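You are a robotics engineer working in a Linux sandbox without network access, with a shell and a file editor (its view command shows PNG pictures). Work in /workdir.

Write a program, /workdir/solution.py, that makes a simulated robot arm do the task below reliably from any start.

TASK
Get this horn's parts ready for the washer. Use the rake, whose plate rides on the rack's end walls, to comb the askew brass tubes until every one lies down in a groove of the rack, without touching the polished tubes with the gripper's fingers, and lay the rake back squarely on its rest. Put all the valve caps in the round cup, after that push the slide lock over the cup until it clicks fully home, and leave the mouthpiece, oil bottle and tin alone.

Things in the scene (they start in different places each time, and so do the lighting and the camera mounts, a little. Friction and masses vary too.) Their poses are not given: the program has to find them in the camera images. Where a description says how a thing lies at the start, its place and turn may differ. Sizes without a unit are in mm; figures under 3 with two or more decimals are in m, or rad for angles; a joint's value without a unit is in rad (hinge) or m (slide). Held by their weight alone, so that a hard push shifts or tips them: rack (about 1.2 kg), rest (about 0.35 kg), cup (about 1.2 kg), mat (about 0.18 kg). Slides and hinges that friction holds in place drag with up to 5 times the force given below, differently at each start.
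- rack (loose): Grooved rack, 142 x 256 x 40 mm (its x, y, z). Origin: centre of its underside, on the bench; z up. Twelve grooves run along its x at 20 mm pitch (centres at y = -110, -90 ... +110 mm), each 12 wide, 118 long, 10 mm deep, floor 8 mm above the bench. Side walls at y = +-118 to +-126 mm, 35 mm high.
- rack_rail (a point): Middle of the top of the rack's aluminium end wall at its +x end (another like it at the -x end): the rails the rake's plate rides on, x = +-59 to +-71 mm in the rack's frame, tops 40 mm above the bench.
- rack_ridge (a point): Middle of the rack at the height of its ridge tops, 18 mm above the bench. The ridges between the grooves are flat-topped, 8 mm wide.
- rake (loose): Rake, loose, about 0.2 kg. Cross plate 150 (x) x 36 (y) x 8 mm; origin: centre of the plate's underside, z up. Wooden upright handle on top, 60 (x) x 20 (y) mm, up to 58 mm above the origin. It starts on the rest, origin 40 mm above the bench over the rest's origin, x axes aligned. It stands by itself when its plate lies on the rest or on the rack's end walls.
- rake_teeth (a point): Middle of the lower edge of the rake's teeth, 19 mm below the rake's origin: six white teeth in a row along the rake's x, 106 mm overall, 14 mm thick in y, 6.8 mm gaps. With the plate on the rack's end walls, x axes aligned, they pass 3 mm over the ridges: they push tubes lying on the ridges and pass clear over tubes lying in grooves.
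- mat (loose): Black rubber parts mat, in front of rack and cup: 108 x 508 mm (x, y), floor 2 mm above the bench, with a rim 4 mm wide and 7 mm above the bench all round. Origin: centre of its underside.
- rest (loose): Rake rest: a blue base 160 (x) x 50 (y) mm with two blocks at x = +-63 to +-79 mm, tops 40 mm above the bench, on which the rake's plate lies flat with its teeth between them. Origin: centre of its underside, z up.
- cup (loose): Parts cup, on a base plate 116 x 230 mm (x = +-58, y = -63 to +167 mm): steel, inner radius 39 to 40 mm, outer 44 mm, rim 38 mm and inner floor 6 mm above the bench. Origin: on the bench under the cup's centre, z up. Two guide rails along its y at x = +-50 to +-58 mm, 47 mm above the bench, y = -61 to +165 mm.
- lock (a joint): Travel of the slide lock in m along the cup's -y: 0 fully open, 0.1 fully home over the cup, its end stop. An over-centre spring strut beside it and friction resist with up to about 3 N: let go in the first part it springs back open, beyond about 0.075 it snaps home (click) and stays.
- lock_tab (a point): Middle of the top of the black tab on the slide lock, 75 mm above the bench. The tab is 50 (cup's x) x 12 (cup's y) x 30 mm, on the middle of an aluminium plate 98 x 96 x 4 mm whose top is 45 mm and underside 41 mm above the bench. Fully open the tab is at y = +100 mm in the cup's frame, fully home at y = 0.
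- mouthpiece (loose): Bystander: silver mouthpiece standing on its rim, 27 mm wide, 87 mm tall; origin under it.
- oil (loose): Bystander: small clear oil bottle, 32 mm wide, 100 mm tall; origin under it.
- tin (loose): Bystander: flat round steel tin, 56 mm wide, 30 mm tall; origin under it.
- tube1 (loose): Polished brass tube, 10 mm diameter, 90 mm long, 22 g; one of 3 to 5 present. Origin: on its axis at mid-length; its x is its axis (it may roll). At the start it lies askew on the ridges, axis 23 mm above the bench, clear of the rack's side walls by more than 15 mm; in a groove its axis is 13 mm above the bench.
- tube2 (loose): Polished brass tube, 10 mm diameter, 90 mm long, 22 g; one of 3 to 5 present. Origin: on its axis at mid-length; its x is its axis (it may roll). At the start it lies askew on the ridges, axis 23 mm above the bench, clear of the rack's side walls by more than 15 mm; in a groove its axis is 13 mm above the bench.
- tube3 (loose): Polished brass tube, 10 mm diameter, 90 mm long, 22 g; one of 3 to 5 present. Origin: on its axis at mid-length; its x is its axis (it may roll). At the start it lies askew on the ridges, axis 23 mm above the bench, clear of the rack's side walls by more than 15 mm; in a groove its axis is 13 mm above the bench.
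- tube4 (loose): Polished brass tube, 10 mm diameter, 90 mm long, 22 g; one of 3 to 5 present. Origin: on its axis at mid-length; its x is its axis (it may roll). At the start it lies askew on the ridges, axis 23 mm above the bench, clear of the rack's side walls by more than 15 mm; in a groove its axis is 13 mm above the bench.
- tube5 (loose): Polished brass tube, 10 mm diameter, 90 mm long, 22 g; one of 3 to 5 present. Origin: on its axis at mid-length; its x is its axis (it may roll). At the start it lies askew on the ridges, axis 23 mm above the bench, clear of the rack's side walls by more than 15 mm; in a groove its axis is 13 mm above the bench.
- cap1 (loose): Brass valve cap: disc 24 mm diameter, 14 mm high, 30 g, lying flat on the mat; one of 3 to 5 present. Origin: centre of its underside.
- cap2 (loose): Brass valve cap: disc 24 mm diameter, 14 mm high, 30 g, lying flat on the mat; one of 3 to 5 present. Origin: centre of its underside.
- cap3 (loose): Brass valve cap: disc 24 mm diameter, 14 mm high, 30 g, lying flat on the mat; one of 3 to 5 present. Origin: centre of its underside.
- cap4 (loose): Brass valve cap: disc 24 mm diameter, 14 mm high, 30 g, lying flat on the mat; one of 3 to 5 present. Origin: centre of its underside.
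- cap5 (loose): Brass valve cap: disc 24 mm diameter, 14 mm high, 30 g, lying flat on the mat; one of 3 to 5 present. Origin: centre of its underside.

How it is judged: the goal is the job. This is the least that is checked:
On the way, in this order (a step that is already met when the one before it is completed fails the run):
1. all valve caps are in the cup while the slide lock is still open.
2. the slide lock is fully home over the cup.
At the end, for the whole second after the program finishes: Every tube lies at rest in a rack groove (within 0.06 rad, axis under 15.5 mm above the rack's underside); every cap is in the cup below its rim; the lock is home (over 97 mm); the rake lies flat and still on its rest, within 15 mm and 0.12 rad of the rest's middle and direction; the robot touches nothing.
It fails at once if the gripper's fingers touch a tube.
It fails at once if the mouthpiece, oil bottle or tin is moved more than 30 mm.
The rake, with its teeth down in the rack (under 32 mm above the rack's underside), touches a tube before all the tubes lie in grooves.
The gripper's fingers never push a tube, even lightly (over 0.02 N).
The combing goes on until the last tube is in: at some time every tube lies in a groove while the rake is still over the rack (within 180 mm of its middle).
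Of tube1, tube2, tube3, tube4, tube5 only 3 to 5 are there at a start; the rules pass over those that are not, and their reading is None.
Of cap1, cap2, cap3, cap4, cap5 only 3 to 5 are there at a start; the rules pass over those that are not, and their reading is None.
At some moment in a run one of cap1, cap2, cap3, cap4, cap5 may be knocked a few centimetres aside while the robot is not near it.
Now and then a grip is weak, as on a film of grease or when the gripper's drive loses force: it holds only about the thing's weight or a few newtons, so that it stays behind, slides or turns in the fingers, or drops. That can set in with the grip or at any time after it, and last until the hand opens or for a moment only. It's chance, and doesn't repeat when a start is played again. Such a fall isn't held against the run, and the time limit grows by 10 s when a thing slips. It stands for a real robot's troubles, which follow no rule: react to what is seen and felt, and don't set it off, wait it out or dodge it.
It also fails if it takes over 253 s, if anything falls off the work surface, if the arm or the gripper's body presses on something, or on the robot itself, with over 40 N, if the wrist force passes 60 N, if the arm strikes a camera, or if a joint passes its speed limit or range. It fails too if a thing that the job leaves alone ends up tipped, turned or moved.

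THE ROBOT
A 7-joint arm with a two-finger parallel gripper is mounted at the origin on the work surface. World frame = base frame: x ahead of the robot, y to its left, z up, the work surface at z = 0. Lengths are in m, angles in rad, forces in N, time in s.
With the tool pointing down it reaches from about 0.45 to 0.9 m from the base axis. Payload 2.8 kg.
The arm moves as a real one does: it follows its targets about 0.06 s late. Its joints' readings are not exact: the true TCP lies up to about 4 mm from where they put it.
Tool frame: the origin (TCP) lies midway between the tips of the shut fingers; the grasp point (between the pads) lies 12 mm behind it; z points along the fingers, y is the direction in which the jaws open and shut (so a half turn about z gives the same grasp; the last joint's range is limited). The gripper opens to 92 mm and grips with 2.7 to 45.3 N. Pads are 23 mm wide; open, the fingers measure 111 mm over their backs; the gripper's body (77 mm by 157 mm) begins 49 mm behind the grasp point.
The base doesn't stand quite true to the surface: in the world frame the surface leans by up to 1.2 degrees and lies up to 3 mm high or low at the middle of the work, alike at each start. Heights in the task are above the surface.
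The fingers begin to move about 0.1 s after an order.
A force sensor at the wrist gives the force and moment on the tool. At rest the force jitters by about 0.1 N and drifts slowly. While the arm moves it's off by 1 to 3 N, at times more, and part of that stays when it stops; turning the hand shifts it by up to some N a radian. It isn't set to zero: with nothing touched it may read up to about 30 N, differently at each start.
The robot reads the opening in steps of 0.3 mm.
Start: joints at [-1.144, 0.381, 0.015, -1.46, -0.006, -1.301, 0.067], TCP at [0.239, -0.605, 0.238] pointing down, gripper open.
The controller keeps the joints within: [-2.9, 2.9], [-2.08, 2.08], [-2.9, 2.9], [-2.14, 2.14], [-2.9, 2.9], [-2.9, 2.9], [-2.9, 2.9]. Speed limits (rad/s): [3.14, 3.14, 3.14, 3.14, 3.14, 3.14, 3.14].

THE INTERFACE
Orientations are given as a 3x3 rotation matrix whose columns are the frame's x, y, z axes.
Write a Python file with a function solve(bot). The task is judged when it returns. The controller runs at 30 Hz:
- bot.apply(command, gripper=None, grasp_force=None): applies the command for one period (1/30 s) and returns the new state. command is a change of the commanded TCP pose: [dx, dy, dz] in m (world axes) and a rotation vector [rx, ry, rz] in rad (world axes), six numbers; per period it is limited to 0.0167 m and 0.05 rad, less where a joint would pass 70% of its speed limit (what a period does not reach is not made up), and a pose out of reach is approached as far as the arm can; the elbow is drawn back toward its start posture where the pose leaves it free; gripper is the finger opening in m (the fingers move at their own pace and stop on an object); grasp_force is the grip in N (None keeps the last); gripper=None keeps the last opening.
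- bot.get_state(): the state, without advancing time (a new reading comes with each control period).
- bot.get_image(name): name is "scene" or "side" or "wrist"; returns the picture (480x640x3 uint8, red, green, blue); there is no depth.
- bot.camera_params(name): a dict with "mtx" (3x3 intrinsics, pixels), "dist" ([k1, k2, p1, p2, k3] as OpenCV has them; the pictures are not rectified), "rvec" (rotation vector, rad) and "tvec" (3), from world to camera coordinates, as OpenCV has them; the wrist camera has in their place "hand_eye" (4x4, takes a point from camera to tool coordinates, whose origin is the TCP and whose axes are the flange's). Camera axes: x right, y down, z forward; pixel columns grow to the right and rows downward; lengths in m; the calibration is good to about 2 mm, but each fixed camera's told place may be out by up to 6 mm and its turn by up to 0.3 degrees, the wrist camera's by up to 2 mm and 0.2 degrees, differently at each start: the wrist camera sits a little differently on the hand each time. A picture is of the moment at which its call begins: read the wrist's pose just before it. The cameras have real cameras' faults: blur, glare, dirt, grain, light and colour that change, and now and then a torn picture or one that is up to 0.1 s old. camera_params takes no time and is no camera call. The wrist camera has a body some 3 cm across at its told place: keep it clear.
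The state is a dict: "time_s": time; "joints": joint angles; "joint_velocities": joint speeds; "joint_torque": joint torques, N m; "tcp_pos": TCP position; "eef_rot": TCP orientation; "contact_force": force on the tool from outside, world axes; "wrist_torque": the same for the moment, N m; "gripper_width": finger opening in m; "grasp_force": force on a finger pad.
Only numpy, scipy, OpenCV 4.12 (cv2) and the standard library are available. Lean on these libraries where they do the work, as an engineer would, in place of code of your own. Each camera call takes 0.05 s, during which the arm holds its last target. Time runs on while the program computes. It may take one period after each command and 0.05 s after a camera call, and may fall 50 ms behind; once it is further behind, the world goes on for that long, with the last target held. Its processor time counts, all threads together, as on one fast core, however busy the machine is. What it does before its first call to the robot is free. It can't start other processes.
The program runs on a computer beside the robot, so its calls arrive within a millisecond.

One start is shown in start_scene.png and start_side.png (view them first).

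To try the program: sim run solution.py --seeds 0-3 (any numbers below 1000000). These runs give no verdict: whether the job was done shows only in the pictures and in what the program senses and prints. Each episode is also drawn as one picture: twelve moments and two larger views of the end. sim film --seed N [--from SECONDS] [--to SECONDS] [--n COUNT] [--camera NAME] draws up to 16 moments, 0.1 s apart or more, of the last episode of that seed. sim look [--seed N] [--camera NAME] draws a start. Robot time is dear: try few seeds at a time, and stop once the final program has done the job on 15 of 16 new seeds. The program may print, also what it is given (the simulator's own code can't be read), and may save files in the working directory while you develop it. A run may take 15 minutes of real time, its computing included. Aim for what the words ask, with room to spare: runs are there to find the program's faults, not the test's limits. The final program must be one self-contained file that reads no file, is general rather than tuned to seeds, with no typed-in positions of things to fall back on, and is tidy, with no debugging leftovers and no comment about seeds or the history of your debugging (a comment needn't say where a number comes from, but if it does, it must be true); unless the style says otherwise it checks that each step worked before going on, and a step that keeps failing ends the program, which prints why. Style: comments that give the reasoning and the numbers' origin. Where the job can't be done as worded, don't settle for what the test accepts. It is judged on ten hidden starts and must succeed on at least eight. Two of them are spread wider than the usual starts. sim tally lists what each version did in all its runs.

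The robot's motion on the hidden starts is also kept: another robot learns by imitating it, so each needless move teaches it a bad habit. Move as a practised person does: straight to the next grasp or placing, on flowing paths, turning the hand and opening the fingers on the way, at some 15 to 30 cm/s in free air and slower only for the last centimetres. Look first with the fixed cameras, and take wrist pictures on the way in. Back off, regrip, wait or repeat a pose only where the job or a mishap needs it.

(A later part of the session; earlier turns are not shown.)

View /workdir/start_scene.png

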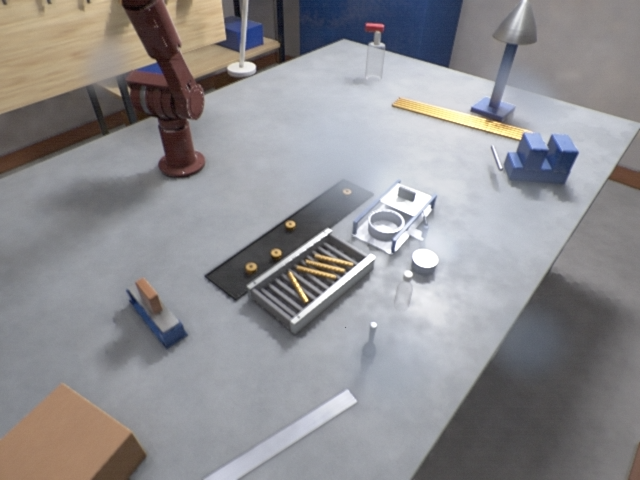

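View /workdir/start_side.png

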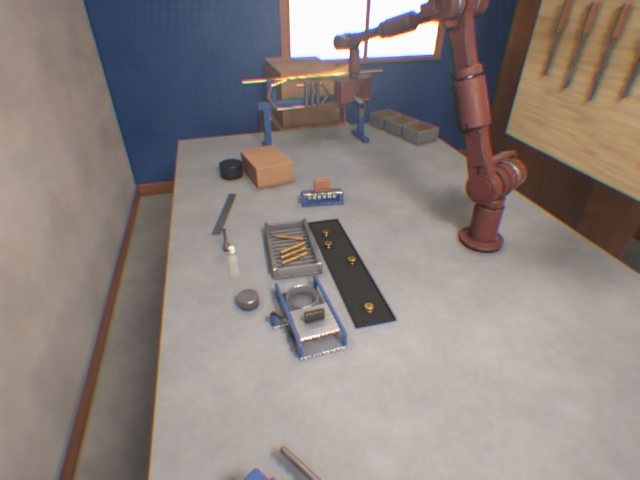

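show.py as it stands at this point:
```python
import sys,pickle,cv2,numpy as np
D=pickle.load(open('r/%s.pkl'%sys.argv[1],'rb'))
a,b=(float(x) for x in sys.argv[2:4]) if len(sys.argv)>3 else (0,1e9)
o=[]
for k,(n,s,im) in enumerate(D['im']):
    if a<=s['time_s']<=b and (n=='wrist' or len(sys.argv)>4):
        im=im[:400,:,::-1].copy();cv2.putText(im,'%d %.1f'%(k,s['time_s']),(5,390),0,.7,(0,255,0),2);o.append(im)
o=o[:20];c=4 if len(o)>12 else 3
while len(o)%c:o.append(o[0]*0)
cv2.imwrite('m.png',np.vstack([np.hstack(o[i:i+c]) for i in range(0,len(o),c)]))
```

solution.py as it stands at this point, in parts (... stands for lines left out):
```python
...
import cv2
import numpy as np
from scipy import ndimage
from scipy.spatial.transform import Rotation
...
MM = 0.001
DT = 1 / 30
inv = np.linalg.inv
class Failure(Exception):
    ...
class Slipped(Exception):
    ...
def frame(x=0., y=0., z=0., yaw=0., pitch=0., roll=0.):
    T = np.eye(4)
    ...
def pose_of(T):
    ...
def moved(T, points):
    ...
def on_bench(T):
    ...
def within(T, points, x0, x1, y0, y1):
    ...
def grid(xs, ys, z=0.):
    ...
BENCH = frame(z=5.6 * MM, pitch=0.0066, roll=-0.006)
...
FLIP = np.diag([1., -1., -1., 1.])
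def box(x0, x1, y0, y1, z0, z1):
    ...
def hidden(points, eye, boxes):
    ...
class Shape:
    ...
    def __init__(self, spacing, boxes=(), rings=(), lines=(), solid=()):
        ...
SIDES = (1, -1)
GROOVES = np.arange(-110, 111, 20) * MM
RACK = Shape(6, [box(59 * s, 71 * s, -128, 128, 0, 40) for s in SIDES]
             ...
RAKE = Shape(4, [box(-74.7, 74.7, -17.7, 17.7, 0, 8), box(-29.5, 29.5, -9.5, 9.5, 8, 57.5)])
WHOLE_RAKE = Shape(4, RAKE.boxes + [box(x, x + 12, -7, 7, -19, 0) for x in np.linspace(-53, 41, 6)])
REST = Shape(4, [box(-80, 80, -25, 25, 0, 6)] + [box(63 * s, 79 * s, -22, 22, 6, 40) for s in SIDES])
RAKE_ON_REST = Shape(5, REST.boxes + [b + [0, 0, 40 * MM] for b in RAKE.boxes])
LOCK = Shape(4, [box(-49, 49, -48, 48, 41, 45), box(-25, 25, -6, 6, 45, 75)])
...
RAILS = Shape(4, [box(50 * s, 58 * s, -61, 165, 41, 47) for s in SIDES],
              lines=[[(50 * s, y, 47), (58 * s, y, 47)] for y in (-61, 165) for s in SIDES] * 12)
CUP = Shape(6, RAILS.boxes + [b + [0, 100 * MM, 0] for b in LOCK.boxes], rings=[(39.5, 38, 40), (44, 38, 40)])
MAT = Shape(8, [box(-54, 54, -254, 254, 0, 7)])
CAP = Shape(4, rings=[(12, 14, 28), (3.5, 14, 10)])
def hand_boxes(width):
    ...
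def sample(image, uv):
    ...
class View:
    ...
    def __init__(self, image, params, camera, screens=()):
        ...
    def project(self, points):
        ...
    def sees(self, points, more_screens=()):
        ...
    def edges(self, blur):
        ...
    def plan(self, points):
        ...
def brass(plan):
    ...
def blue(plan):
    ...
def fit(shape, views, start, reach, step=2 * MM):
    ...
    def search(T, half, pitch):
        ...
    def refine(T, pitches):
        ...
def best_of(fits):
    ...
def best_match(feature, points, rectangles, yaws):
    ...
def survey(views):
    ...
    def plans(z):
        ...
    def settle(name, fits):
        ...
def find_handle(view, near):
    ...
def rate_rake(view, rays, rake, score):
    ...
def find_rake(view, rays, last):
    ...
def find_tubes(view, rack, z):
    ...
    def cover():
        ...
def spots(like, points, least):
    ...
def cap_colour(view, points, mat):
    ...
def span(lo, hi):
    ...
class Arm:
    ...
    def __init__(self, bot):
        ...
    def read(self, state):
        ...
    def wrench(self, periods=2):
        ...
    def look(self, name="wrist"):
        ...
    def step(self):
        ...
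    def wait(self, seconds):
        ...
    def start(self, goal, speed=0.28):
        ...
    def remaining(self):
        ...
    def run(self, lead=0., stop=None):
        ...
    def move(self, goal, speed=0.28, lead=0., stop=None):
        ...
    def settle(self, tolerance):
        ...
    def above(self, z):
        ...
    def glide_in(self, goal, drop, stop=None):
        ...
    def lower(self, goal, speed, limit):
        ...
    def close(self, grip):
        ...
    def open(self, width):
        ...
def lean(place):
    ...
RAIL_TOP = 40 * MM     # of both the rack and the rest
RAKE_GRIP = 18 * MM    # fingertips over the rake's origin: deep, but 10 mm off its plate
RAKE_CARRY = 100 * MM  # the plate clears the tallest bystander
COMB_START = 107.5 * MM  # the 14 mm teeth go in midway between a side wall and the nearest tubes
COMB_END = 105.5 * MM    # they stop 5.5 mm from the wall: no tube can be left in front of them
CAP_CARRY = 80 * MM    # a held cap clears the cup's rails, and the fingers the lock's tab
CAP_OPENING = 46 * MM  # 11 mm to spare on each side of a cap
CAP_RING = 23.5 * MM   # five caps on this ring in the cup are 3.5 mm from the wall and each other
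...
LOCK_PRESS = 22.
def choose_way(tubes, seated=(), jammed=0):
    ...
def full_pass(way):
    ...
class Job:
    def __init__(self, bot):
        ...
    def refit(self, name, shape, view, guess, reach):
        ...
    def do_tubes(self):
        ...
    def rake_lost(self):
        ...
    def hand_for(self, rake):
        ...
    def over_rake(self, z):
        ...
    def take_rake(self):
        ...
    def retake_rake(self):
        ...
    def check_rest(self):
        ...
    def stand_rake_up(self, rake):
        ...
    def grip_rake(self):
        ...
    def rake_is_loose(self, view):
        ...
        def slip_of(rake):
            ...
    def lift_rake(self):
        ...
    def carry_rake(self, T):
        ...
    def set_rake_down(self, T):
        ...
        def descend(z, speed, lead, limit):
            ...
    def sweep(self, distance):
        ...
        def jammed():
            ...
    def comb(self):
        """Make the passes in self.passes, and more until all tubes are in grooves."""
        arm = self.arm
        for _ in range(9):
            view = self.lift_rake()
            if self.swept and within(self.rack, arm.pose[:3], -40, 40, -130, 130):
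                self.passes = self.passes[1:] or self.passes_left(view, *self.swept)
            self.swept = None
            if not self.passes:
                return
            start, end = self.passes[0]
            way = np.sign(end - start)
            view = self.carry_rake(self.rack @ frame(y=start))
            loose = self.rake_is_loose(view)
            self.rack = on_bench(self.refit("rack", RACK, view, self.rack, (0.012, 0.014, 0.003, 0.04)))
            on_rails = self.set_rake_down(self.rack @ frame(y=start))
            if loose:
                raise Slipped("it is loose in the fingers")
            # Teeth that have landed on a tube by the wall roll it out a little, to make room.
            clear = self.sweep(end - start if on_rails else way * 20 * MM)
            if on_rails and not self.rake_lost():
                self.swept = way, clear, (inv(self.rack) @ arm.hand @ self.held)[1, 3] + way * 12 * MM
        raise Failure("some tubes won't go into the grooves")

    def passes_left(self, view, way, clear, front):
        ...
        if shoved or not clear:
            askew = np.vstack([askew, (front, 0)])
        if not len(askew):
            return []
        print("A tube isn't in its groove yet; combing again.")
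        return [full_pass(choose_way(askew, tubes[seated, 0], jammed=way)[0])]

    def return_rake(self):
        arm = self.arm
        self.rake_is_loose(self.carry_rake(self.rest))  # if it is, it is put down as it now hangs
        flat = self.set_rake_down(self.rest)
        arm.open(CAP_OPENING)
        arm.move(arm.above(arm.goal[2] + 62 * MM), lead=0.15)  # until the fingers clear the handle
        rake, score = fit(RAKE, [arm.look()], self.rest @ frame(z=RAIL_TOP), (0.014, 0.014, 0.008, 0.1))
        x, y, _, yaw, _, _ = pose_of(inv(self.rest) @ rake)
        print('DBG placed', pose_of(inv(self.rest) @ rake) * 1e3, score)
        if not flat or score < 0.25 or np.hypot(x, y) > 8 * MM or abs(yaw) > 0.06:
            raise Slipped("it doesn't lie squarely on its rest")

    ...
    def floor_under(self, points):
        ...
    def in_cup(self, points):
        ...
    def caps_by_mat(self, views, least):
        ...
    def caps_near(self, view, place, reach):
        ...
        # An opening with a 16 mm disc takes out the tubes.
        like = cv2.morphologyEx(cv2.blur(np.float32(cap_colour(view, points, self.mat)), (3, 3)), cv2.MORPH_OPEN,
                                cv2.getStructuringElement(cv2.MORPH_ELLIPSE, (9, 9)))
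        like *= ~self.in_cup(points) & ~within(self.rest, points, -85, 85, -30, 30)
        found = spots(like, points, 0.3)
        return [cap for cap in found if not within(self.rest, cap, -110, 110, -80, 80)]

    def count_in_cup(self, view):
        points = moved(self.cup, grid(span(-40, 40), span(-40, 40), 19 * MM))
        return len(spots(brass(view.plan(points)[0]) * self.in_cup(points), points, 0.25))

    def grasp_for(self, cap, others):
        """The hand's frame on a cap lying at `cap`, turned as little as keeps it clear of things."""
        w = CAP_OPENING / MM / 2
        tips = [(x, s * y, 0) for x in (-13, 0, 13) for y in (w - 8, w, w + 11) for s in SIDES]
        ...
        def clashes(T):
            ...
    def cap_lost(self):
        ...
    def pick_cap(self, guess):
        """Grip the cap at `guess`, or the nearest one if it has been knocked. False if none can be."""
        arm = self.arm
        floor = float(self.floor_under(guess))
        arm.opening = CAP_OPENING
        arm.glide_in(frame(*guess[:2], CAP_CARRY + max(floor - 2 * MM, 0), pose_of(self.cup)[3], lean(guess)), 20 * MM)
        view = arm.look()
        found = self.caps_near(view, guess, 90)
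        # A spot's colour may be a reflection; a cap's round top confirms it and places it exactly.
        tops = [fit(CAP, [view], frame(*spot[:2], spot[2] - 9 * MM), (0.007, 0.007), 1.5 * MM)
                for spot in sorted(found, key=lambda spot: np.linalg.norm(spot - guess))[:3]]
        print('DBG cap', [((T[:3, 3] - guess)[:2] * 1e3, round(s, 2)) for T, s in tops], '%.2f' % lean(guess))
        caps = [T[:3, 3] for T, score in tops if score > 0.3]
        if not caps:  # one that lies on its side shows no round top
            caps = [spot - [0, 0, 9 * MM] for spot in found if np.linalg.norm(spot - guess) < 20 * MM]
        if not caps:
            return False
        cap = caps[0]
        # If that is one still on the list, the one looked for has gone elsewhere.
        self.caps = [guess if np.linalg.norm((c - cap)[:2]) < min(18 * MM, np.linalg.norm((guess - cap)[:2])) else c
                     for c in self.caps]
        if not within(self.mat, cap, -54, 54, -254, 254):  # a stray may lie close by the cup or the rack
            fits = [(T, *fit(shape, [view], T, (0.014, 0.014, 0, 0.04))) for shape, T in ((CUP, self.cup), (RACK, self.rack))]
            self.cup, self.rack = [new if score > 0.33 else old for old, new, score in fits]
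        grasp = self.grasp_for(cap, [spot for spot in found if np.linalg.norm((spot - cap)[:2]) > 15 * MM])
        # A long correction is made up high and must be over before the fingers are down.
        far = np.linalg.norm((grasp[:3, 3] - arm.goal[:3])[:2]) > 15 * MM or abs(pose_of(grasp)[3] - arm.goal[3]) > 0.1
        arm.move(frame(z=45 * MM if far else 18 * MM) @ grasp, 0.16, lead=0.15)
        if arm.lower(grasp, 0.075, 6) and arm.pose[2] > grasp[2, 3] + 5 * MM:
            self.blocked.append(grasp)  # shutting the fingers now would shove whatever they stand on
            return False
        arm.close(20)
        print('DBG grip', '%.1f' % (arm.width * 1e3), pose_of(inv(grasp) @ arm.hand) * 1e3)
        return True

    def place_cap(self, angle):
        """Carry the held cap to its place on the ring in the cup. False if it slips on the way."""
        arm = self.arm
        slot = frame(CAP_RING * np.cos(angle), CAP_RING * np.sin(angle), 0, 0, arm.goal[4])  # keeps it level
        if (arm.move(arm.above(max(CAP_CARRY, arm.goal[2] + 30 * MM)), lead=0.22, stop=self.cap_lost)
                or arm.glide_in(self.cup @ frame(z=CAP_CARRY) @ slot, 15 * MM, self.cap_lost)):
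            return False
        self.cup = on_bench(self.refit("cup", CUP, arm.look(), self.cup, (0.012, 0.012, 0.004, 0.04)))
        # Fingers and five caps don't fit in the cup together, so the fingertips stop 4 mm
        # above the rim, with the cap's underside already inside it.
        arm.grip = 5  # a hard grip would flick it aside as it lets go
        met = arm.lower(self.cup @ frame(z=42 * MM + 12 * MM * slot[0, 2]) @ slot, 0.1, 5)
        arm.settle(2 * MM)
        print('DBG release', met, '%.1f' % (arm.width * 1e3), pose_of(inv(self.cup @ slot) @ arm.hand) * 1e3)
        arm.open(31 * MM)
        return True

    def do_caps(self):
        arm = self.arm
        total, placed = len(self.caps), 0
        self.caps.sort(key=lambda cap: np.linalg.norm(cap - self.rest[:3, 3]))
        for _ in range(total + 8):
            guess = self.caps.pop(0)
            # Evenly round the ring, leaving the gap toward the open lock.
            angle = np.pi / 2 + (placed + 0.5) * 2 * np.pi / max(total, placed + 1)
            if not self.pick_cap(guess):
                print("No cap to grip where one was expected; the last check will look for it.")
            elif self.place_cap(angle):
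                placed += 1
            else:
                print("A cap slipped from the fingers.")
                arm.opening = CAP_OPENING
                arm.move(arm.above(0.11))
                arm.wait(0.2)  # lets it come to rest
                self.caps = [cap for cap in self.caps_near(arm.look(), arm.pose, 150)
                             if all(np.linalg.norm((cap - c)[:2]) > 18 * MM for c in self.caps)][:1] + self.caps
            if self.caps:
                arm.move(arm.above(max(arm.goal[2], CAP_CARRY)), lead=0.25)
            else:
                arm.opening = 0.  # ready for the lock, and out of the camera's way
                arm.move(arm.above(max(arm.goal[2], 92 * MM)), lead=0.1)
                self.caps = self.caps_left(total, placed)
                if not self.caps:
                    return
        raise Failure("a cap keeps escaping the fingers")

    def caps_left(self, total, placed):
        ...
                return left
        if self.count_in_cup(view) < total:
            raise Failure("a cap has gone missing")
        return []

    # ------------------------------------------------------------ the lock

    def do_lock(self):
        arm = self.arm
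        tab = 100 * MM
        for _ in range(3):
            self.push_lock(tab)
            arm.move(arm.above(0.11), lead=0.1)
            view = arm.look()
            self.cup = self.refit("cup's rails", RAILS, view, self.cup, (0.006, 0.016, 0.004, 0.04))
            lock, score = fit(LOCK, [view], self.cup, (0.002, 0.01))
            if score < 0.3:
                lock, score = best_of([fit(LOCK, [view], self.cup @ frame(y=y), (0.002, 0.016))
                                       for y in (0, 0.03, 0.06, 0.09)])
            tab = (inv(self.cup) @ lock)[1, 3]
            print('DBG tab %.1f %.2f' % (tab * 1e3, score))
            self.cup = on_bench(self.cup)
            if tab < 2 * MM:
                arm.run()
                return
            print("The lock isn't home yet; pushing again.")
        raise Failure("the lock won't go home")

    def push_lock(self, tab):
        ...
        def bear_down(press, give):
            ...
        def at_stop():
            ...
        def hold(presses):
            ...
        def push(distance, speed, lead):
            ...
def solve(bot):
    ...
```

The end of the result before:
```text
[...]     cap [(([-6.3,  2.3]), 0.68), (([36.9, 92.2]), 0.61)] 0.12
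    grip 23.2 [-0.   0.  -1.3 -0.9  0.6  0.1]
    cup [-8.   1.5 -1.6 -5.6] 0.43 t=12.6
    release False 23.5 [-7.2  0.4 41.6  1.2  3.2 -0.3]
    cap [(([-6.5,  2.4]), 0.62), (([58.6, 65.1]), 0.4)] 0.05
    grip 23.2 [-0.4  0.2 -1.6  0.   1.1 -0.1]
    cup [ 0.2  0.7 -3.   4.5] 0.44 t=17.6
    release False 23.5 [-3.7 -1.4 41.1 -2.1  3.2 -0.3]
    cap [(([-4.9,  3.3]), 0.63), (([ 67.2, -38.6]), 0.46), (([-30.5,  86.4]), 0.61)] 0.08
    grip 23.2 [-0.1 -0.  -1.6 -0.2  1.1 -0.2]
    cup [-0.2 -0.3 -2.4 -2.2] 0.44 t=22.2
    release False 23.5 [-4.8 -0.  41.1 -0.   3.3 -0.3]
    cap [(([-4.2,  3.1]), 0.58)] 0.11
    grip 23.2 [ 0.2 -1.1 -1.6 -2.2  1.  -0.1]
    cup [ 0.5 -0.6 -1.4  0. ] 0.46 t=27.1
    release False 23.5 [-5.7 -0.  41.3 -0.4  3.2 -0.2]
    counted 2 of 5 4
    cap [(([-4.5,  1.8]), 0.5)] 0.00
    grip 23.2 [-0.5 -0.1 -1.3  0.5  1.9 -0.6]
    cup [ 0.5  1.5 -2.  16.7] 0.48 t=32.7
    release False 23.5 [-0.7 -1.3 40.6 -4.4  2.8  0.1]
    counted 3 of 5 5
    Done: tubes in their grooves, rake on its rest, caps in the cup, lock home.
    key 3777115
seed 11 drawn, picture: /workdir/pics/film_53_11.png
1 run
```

```bash
cd /workdir && python3 show.py 3777115 4 36
```

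View /workdir/m.png

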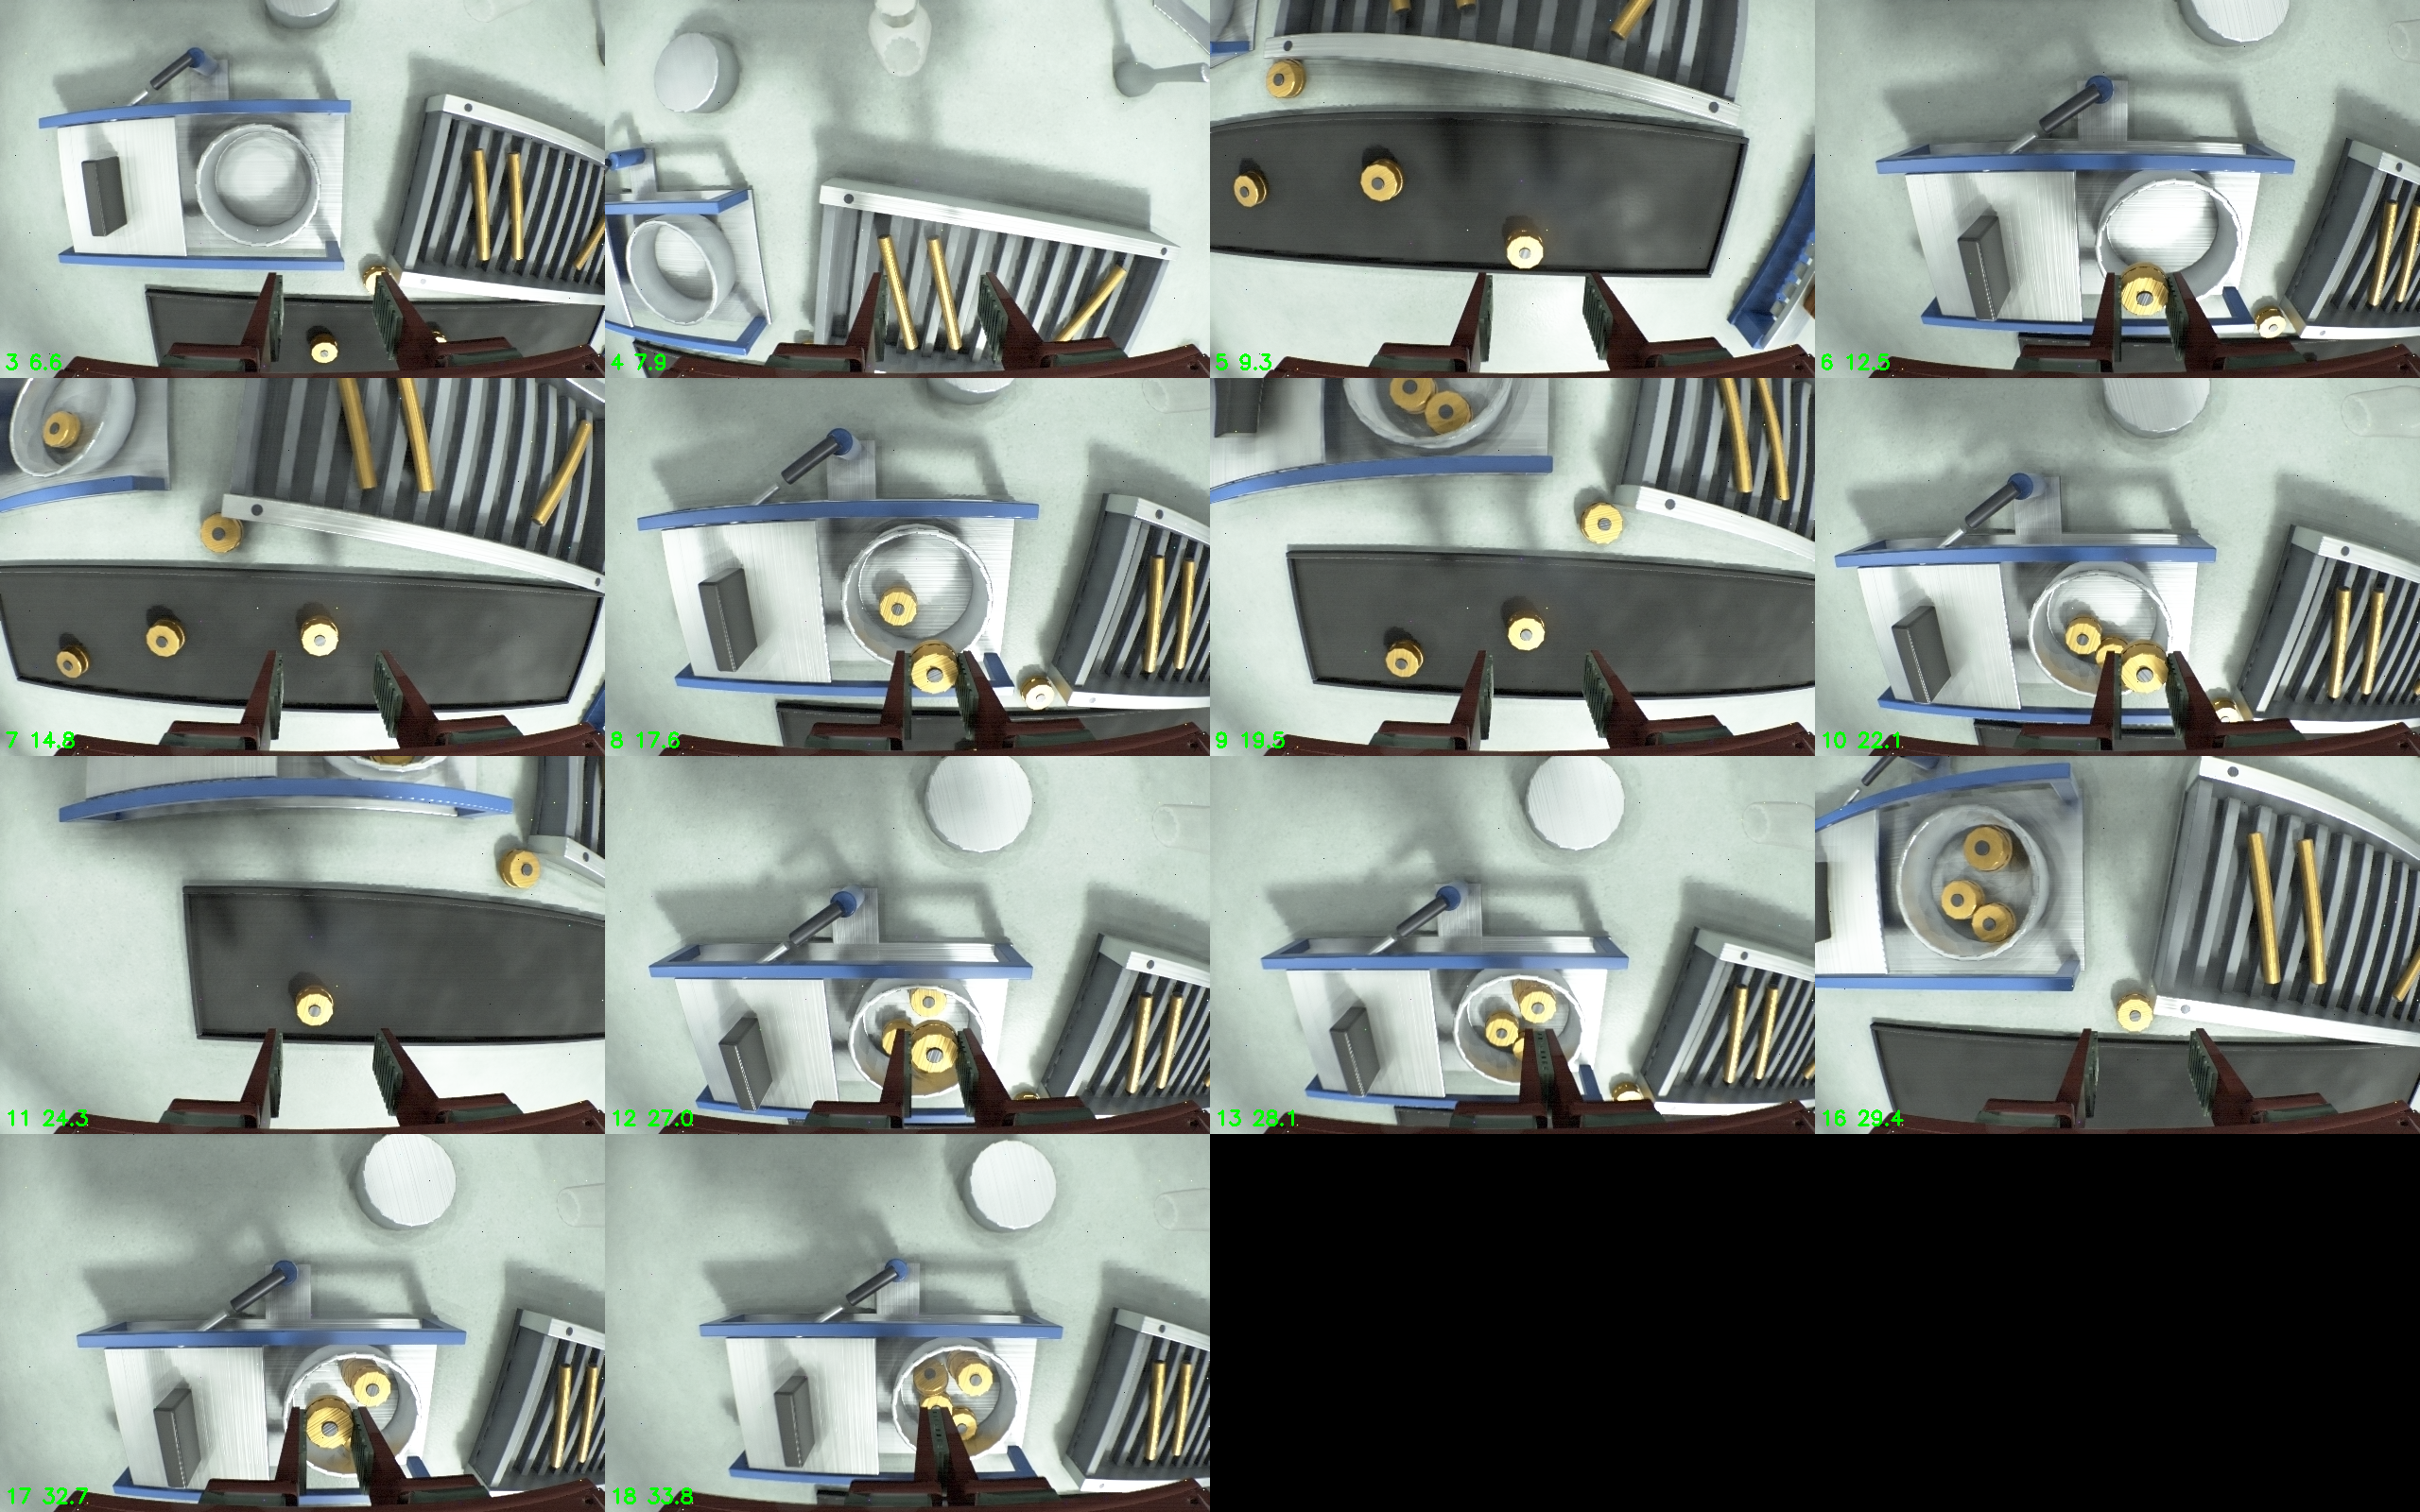

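```bash
cd /workdir && cp solution.py keep/sol_dbg.py && python3 - <<'E'
import re
s=open('solution.py').read()
s=''.join(l for l in s.splitlines(True) if not re.match(r"\s*(print\('DBG|self\.dbg|log = \[\]|log\.append)",l))
def rep(a,b):
    global s
    assert s.count(a)==1,a
    s=s.replace(a,b)
rep("        met = arm.lower(self.cup @ frame(z=42","        arm.lower(self.cup @ frame(z=42")
open('solution.py','w').write(s)
E
grep -n "DBG\|dbg\|seed" solution.py; awk 'length>116{print FILENAME":"FNR": "length": "$0}' solution.py; python3 -m pyflakes solution.py 2>&1 | head; sed -n '/^class Job/,/def stand_rake_up/p' solution.py
```

```text
solution.py:370: 118:     for z, pitch, roll in sorted({(z, a * pitch, b * roll) for z, pitch, roll in ways for a in SIDES for b in SIDES}):
solution.py:1012: 119:         arm.glide_in(frame(*guess[:2], CAP_CARRY + max(floor - 2 * MM, 0), pose_of(self.cup)[3], lean(guess)), 20 * MM)
solution.py:1028: 126:             fits = [(T, *fit(shape, [view], T, (0.014, 0.014, 0, 0.04))) for shape, T in ((CUP, self.cup), (RACK, self.rack))]
solution.py:1032: 119:         far = np.linalg.norm((grasp[:3, 3] - arm.goal[:3])[:2]) > 15 * MM or abs(pose_of(grasp)[3] - arm.goal[3]) > 0.1
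class Job:
    def __init__(self, bot):
        self.arm = arm = Arm(bot)
        for tries_left in (2, 1, 0):  # a picture may be torn or blurred
            views = [arm.look(name) for name in arm.cameras]
            try:
                self.mat, self.cup, self.rest, self.rack, errors = survey(views)
                break
            except Failure:
                if not tries_left:
                    raise
        for name, error in zip(arm.cameras, errors):
            arm.cameras[name] = error @ arm.cameras[name]
        self.caps = self.caps_by_mat(views, 0.52)
        if not self.caps:
            raise Failure("the fixed cameras show no caps on the mat")

        # The scene camera looks more steeply into the rack than the side camera.
        tubes = find_tubes(views[0], self.rack, 23 * MM)
        way, spare = choose_way(tubes) if len(tubes) else (-1, 0)
        # With few grooves to spare either way, a short pass first brings the tubes at the
        # near end inward, which leaves three empty grooves there for the pass back.
        self.passes = [full_pass(way)] if spare >= 3 else [(-COMB_START, -35 * MM), full_pass(-1)]

        self.rake = self.rest @ frame(z=RAIL_TOP)  # where it was last seen lying
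        self.gripped = self.first_seen = self.held = None  # its frame in the hand's
        self.unloaded = None  # the wrench just before it was set down
        self.blocked = []  # grasps of a cap at which a finger landed on something
        self.swept = None  # how a pass went, until the rake has been lifted to see the result

    def refit(self, name, shape, view, guess, reach):
        """A thing's frame by the wrist camera; a poor picture is taken again."""
        for least in (0.33, 0.33, 0.25):  # a doubtful fit counts only if a wider search finds no better
            T, score = fit(shape, [view], guess, reach)
            if score > least:
                return T
            self.arm.run()
            in_hand = view.screens[1:]
            view, reach = self.arm.look(), np.multiply(reach, 1.5)
            view.screens += in_hand
        raise Failure(f"the wrist camera can't make out the {name}")

    # ------------------------------------------------------------ the rake

    def do_tubes(self):
        for mishaps in range(7):
            try:
                if mishaps:
                    self.retake_rake()
                else:
                    self.take_rake()
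                self.comb()
                if mishaps:
                    self.check_rest()
                self.return_rake()
                return
            except Slipped as why:
                print(f"Picking the rake up again: {why}.")
        raise Failure("the rake keeps slipping")

    def rake_lost(self):
        return self.arm.width < 15 * MM  # the handle is 20 mm thick

    def hand_for(self, rake):
        return rake @ inv(self.held)

    def over_rake(self, z):
        return self.rake @ frame(z=z) @ frame(pitch=lean(self.rake[:3, 3]))

    def take_rake(self):
        arm = self.arm
        arm.opening = 56 * MM
        arm.glide_in(self.over_rake(110 * MM), 25 * MM)
        view = arm.look()
        rest = on_bench(self.refit("rake", RAKE_ON_REST, view, self.rest, (0.018, 0.018, 0.004, 0.1)))
        # The fixed cameras misplace everything about alike, so the correction holds for all.
        shift = frame(*(rest - self.rest)[:3, 3])
        self.mat, self.rack, self.cup = shift @ self.mat, shift @ self.rack, shift @ self.cup
        self.caps = [moved(shift, cap) for cap in self.caps]
        arm.cameras = {name: shift @ camera for name, camera in arm.cameras.items()}
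        self.rest, self.rake = rest, rest @ frame(z=RAIL_TOP)
        self.grip_rake()

    def retake_rake(self):
        """Find the rake, which has stayed behind or fallen near the hand, and grip it."""
        arm = self.arm
        arm.open(80 * MM)
        arm.move(arm.above(0.17))
        for _ in range(3):
            view = arm.look()
            rays = find_handle(view, np.r_[arm.pose[:2], 0.05])
            if rays is None:
                arm.move(frame(-0.03, 0, 0.04) @ frame(*arm.goal))  # back off for a wider view
                continue
            ray, eye = rays.mean(0), view.camera[:3, 3]
            handle = eye + ray * (0.05 - eye[2]) / ray[2]
            x, y, _ = moved(inv(arm.hand), handle)
            if -0.015 < x < 0.08 and abs(y) < 0.045:  # straight below, and clear of the fingers
                rake, score = find_rake(view, rays, self.rake)
                if score > 0.3:
                    break
            arm.move(frame(*handle[:2], 0.17, arm.goal[3], lean(handle - [0.03, 0, 0])) @ frame(x=-0.03))
        else:
            raise Failure("the rake can't be found lying in a way that it can be picked up")
        x, y, z, yaw, pitch, roll = pose_of(rake)
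        if abs(roll) > 0.6:
            self.stand_rake_up(rake)
            raise Slipped("it is back on its rest")
        if max(abs(pitch), abs(roll)) < 0.1:  # within the fit's error of lying flat
            rake = frame(x, y, RAIL_TOP if abs(z - RAIL_TOP) < 6 * MM else z, yaw)
        self.rake = rake
        arm.opening = 56 * MM
        arm.move(self.over_rake(85 * MM), lead=0.1)
        self.grip_rake()

    def check_rest(self):
        """After a mishap, see with the fixed cameras whether the empty rest has been knocked."""
        views = [self.arm.look(name) for name in self.arm.cameras]
        rest, score = fit(REST, views, self.rest, (0.03, 0.03, 0, 0.3), 2.5 * MM)
        x, y, _, yaw, _, _ = pose_of(inv(self.rest) @ rest)
        if score > 0.25 and (np.hypot(x, y) > 5 * MM or abs(yaw) > 0.05):  # more than their own error
            self.rest = rest

    def stand_rake_up(self, rake):
```

```bash
cd /workdir && python3 - <<'E'
s=open('solution.py').read()
def rep(a,b):
    global s
    assert s.count(a)==1,a
    s=s.replace(a,b)
rep('''    for z, pitch, roll in sorted({(z, a * pitch, b * roll) for z, pitch, roll in ways for a in SIDES for b in SIDES}):
''','''    for z, pitch, roll in sorted({(z, s * pitch, s * roll) for z, pitch, roll in ways for s in SIDES}):
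''')
rep('''        floor = float(self.floor_under(guess))
''','''        height = CAP_CARRY + max(float(self.floor_under(guess)) - 2 * MM, 0)  # higher if it isn't on the mat
''')
rep("CAP_CARRY + max(floor - 2 * MM, 0), pose_of","height, pose_of")
rep('''            fits = [(T, *fit(shape, [view], T, (0.014, 0.014, 0, 0.04))) for shape, T in ((CUP, self.cup), (RACK, self.rack))]
            self.cup, self.rack = [new if score > 0.33 else old for old, new, score in fits]
''','''            self.cup, self.rack = [best_of([(T, 0.33), fit(shape, [view], T, (0.014, 0.014, 0, 0.04))])[0]
                                   for shape, T in ((CUP, self.cup), (RACK, self.rack))]
''')
rep('''        far = np.linalg.norm((grasp[:3, 3] - arm.goal[:3])[:2]) > 15 * MM or abs(pose_of(grasp)[3] - arm.goal[3]) > 0.1
''','''        change = pose_of(grasp) - arm.goal
        far = np.linalg.norm(change[:2]) > 15 * MM or abs(change[3]) > 0.1
''')
rep('''class Job:
''','''class Job:
    """What is known of the scene, and the steps of the work."""

''')
rep('''        self.gripped = self.first_seen = self.held = None  # its frame in the hand's
''','''        # Its frame in the hand's: as gripped, as the camera saw it then, and after any slip.
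        self.gripped = self.first_seen = self.held = None
''')
rep('''        self.blocked = []  # grasps of a cap at which a finger landed on something
        self.swept = None  # how a pass went, until the rake has been lifted to see the result
''','''        self.swept = None  # how a pass went, until the rake has been lifted to see the result
        self.blocked = []  # grasps of a cap at which a finger landed on something
''')
rep('''    def do_tubes(self):
''','''    def do_tubes(self):
        """Take the rake, comb and lay it back, picking it up again after any slip."""
''')
rep('''    def take_rake(self):
''','''    def take_rake(self):
        """Swing over to the rest, take a picture on the way down, and grip the rake."""
''')
rep('''    def return_rake(self):
''','''    def return_rake(self):
        """Lay the rake on its rest, and check by a picture on the way up that it lies square."""
''')
rep('''    def do_caps(self):
''','''    def do_caps(self):
        """Put the caps in the cup one by one, beginning nearest the rest, where the hand is."""
''')
rep('''    def do_lock(self):
''','''    def do_lock(self):
        """Push the lock home, and check by a picture on the way up where its tab has got to."""
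''')
rep('''    def count_in_cup(self, view):
''','''    def count_in_cup(self, view):
        """How many caps show in the cup. The fingers often hide one, so there may be more."""
''')
rep('''        for _ in range(9):
            view = self.lift_rake()
''','''        for _ in range(9):
            view = self.lift_rake()
            # If the rake has since fallen off the rack, the pass can't be judged and is made again.
''')
rep('''            if tab < 2 * MM:
''','''            if tab < 2 * MM:  # the picture tells it to about half a millimetre
''')
open('solution.py','w').write(s)
E
python3 - <<'E'
import ast,re
s=open('/workdir/solution.py').read();t=ast.parse(s)
names=set()
for n in ast.walk(t):
    if isinstance(n,(ast.FunctionDef,ast.ClassDef)):names.add(n.name)
    if isinstance(n,ast.Attribute) and isinstance(n.ctx,ast.Store):names.add(n.attr)
    if isinstance(n,ast.Name) and isinstance(n.ctx,ast.Store):names.add(n.id)
print([n for n in names if len(re.findall(r'\b%s\b'%n,s))<2])
for f in ast.walk(t):
    if isinstance(f,ast.FunctionDef):
        st={n.id for n in ast.walk(f) if isinstance(n,ast.Name) and isinstance(n.ctx,ast.Store)}|{a.arg for a in f.args.args}
        ld={n.id for n in ast.walk(f) if isinstance(n,ast.Name) and isinstance(n.ctx,ast.Load)}
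        if st-ld-{'_'}:print(f.name,st-ld)
E
grep -h "^ *tab " o/*.txt; sim run solution.py --seeds 100 
```

```text
['solve']
    tab -4.5 0.52
    tab 0.7 0.47
    tab 0.2 0.62
    tab 3.3 0.60
    tab 3.8 0.53
    tab 1.1 0.57
seed 100: ran (37.68 s, 0.26 s of it while the program computed)
  peaks (forces smoothed over 0.04 s; joint_speed as a share of its limit): {'wrist_N': 23.55, 'joint_speed': 0.26}
  printed:
    Done: tubes in their grooves, rake on its rest, caps in the cup, lock home.
seed 100 drawn, picture: /workdir/pics/film_54_100.png
1 run
```

```bash
cd /workdir && grep "^ *tab " o/*.txt; ls -l --time-style=full-iso o/ | cut -c30-; python3 -c "
import cv2;print(cv2.imread('pics/film_54_100.png').shape)"
```

View /workdir/pics/film_54_100.png

```text
o/0.txt:    tab -4.5 0.52
o/1.txt:    tab 0.7 0.47
o/12.txt:    tab 0.2 0.62
o/4.txt:    tab 3.3 0.60
o/4.txt:    tab 3.8 0.53
o/4.txt:    tab 1.1 0.57

 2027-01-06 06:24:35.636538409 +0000 0.txt
 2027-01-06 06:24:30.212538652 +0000 1.txt
 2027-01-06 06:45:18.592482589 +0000 10.txt
 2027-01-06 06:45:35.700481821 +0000 11.txt
 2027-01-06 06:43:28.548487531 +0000 12.txt
 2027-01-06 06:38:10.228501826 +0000 2.txt
 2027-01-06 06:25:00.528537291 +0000 4.txt
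 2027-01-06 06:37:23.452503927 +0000 5.txt
 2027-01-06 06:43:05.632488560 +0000 6.txt
 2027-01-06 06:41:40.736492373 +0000 7.txt
 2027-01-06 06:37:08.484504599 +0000 8.txt
 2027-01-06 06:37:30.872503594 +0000 9.txt
(1125, 1200, 3)
```

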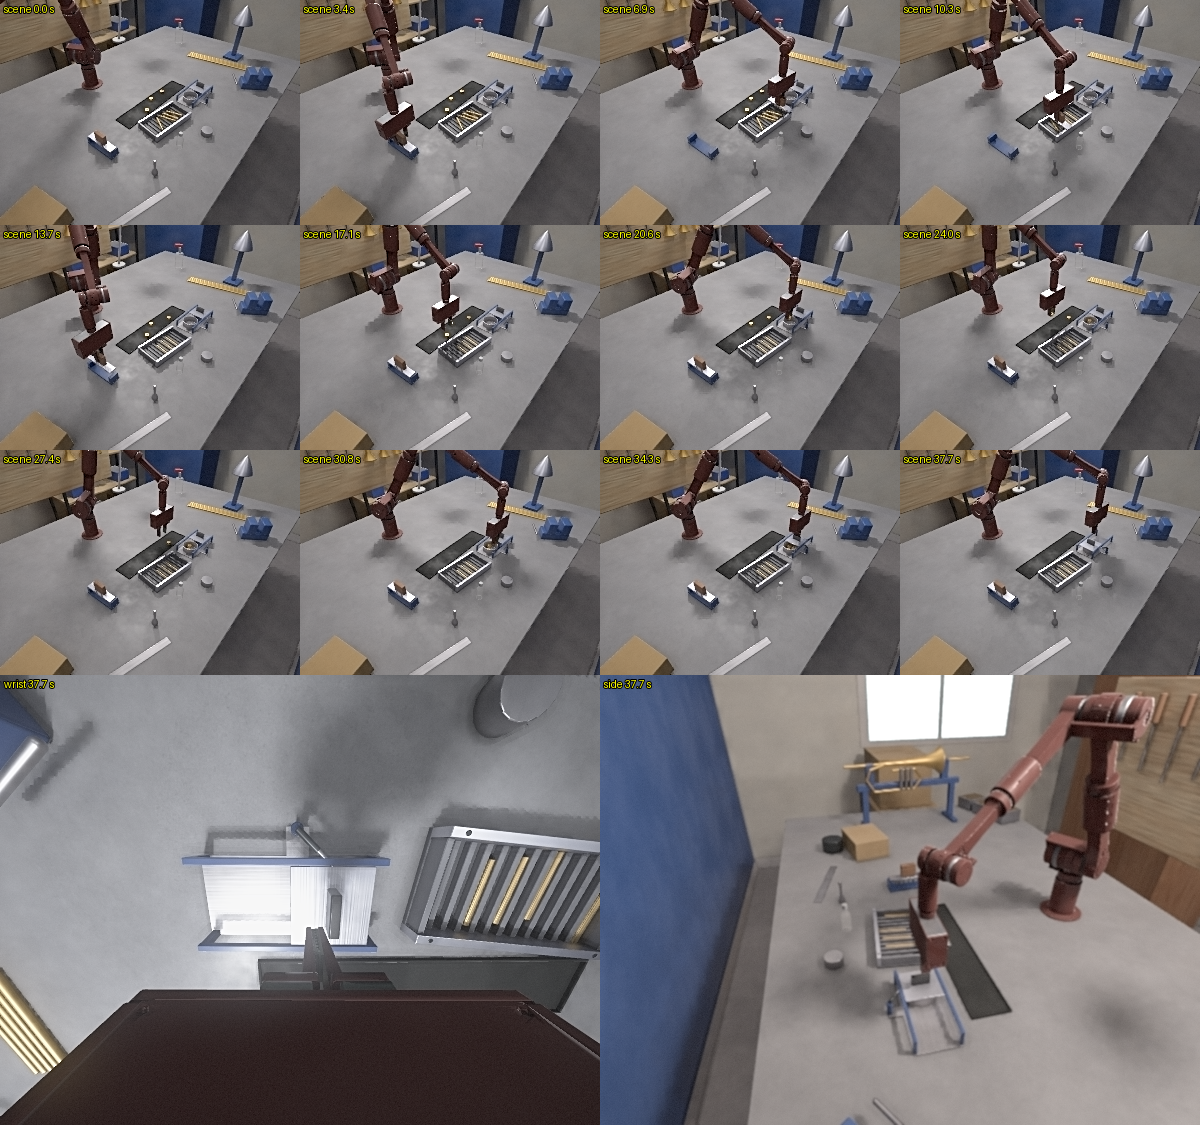

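```bash
cd /workdir && sed -i "s/# the picture tells it to about half a millimetre/# 3 mm count as home; 1 mm is kept for the picture's error/" solution.py && mkdir -p fin && cat > fin.sh <<'E'
for s in "$@"; do echo $s; done | xargs -P 4 -I{} sh -c "sim run solution.py --seeds {} > fin/{}.txt 2>&1"
for s in "$@"; do cat fin/$s.txt | sed 's/(forces smoothed.*limit)//' | grep -v "^1 run\|printed:"; done
E
sh fin.sh 101 102 103 104 105 106 107 108
```

```text
seed 101: ran (50.02 s, 0.27 s of it while the program computed)
  peaks : {'wrist_N': 22.71, 'joint_speed': 0.25}
    Done: tubes in their grooves, rake on its rest, caps in the cup, lock home.
seed 101 drawn, picture: /workdir/pics/film_55_101.png
seed 102: ran (17.09 s, 0.33 s of it while the program computed)
  peaks : {'wrist_N': 6.22, 'joint_speed': 0.17}
    Picking the rake up again: it is loose in the fingers.
    Stopped: the rake can't be found lying in a way that it can be picked up.
seed 102 drawn, picture: /workdir/pics/film_56_102.png
seed 103: ran (41.49 s, 0.21 s of it while the program computed)
  peaks : {'wrist_N': 22.76, 'joint_speed': 0.22}
    Done: tubes in their grooves, rake on its rest, caps in the cup, lock home.
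seed 103 drawn, picture: /workdir/pics/film_57_103.png
seed 104: ran (41.33 s, 0.31 s of it while the program computed)
  peaks : {'wrist_N': 25.1, 'joint_speed': 0.22}
    Done: tubes in their grooves, rake on its rest, caps in the cup, lock home.
seed 104 drawn, picture: /workdir/pics/film_58_104.png
seed 105: ran (43.78 s, 0.23 s of it while the program computed)
  peaks : {'wrist_N': 23.05, 'joint_speed': 0.24}
    Done: tubes in their grooves, rake on its rest, caps in the cup, lock home.
seed 105 drawn, picture: /workdir/pics/film_59_105.png
seed 106: ran (40.79 s, 0.28 s of it while the program computed)
  peaks : {'wrist_N': 23.16, 'joint_speed': 0.21}
    Done: tubes in their grooves, rake on its rest, caps in the cup, lock home.
seed 106 drawn, picture: /workdir/pics/film_60_106.png
seed 107: ran (40.26 s, 0.17 s of it while the program computed)
  peaks : {'wrist_N': 23.42, 'joint_speed': 0.23}
    Done: tubes in their grooves, rake on its rest, caps in the cup, lock home.
seed 107 drawn, picture: /workdir/pics/film_61_107.png
seed 108: ran (45.9 s, 0.27 s of it while the program computed)
  peaks : {'wrist_N': 24.95, 'joint_speed': 0.24}
    The lock isn't home yet; pushing again.
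    Done: tubes in their grooves, rake on its rest, caps in the cup, lock home.
seed 108 drawn, picture: /workdir/pics/film_62_108.png
```

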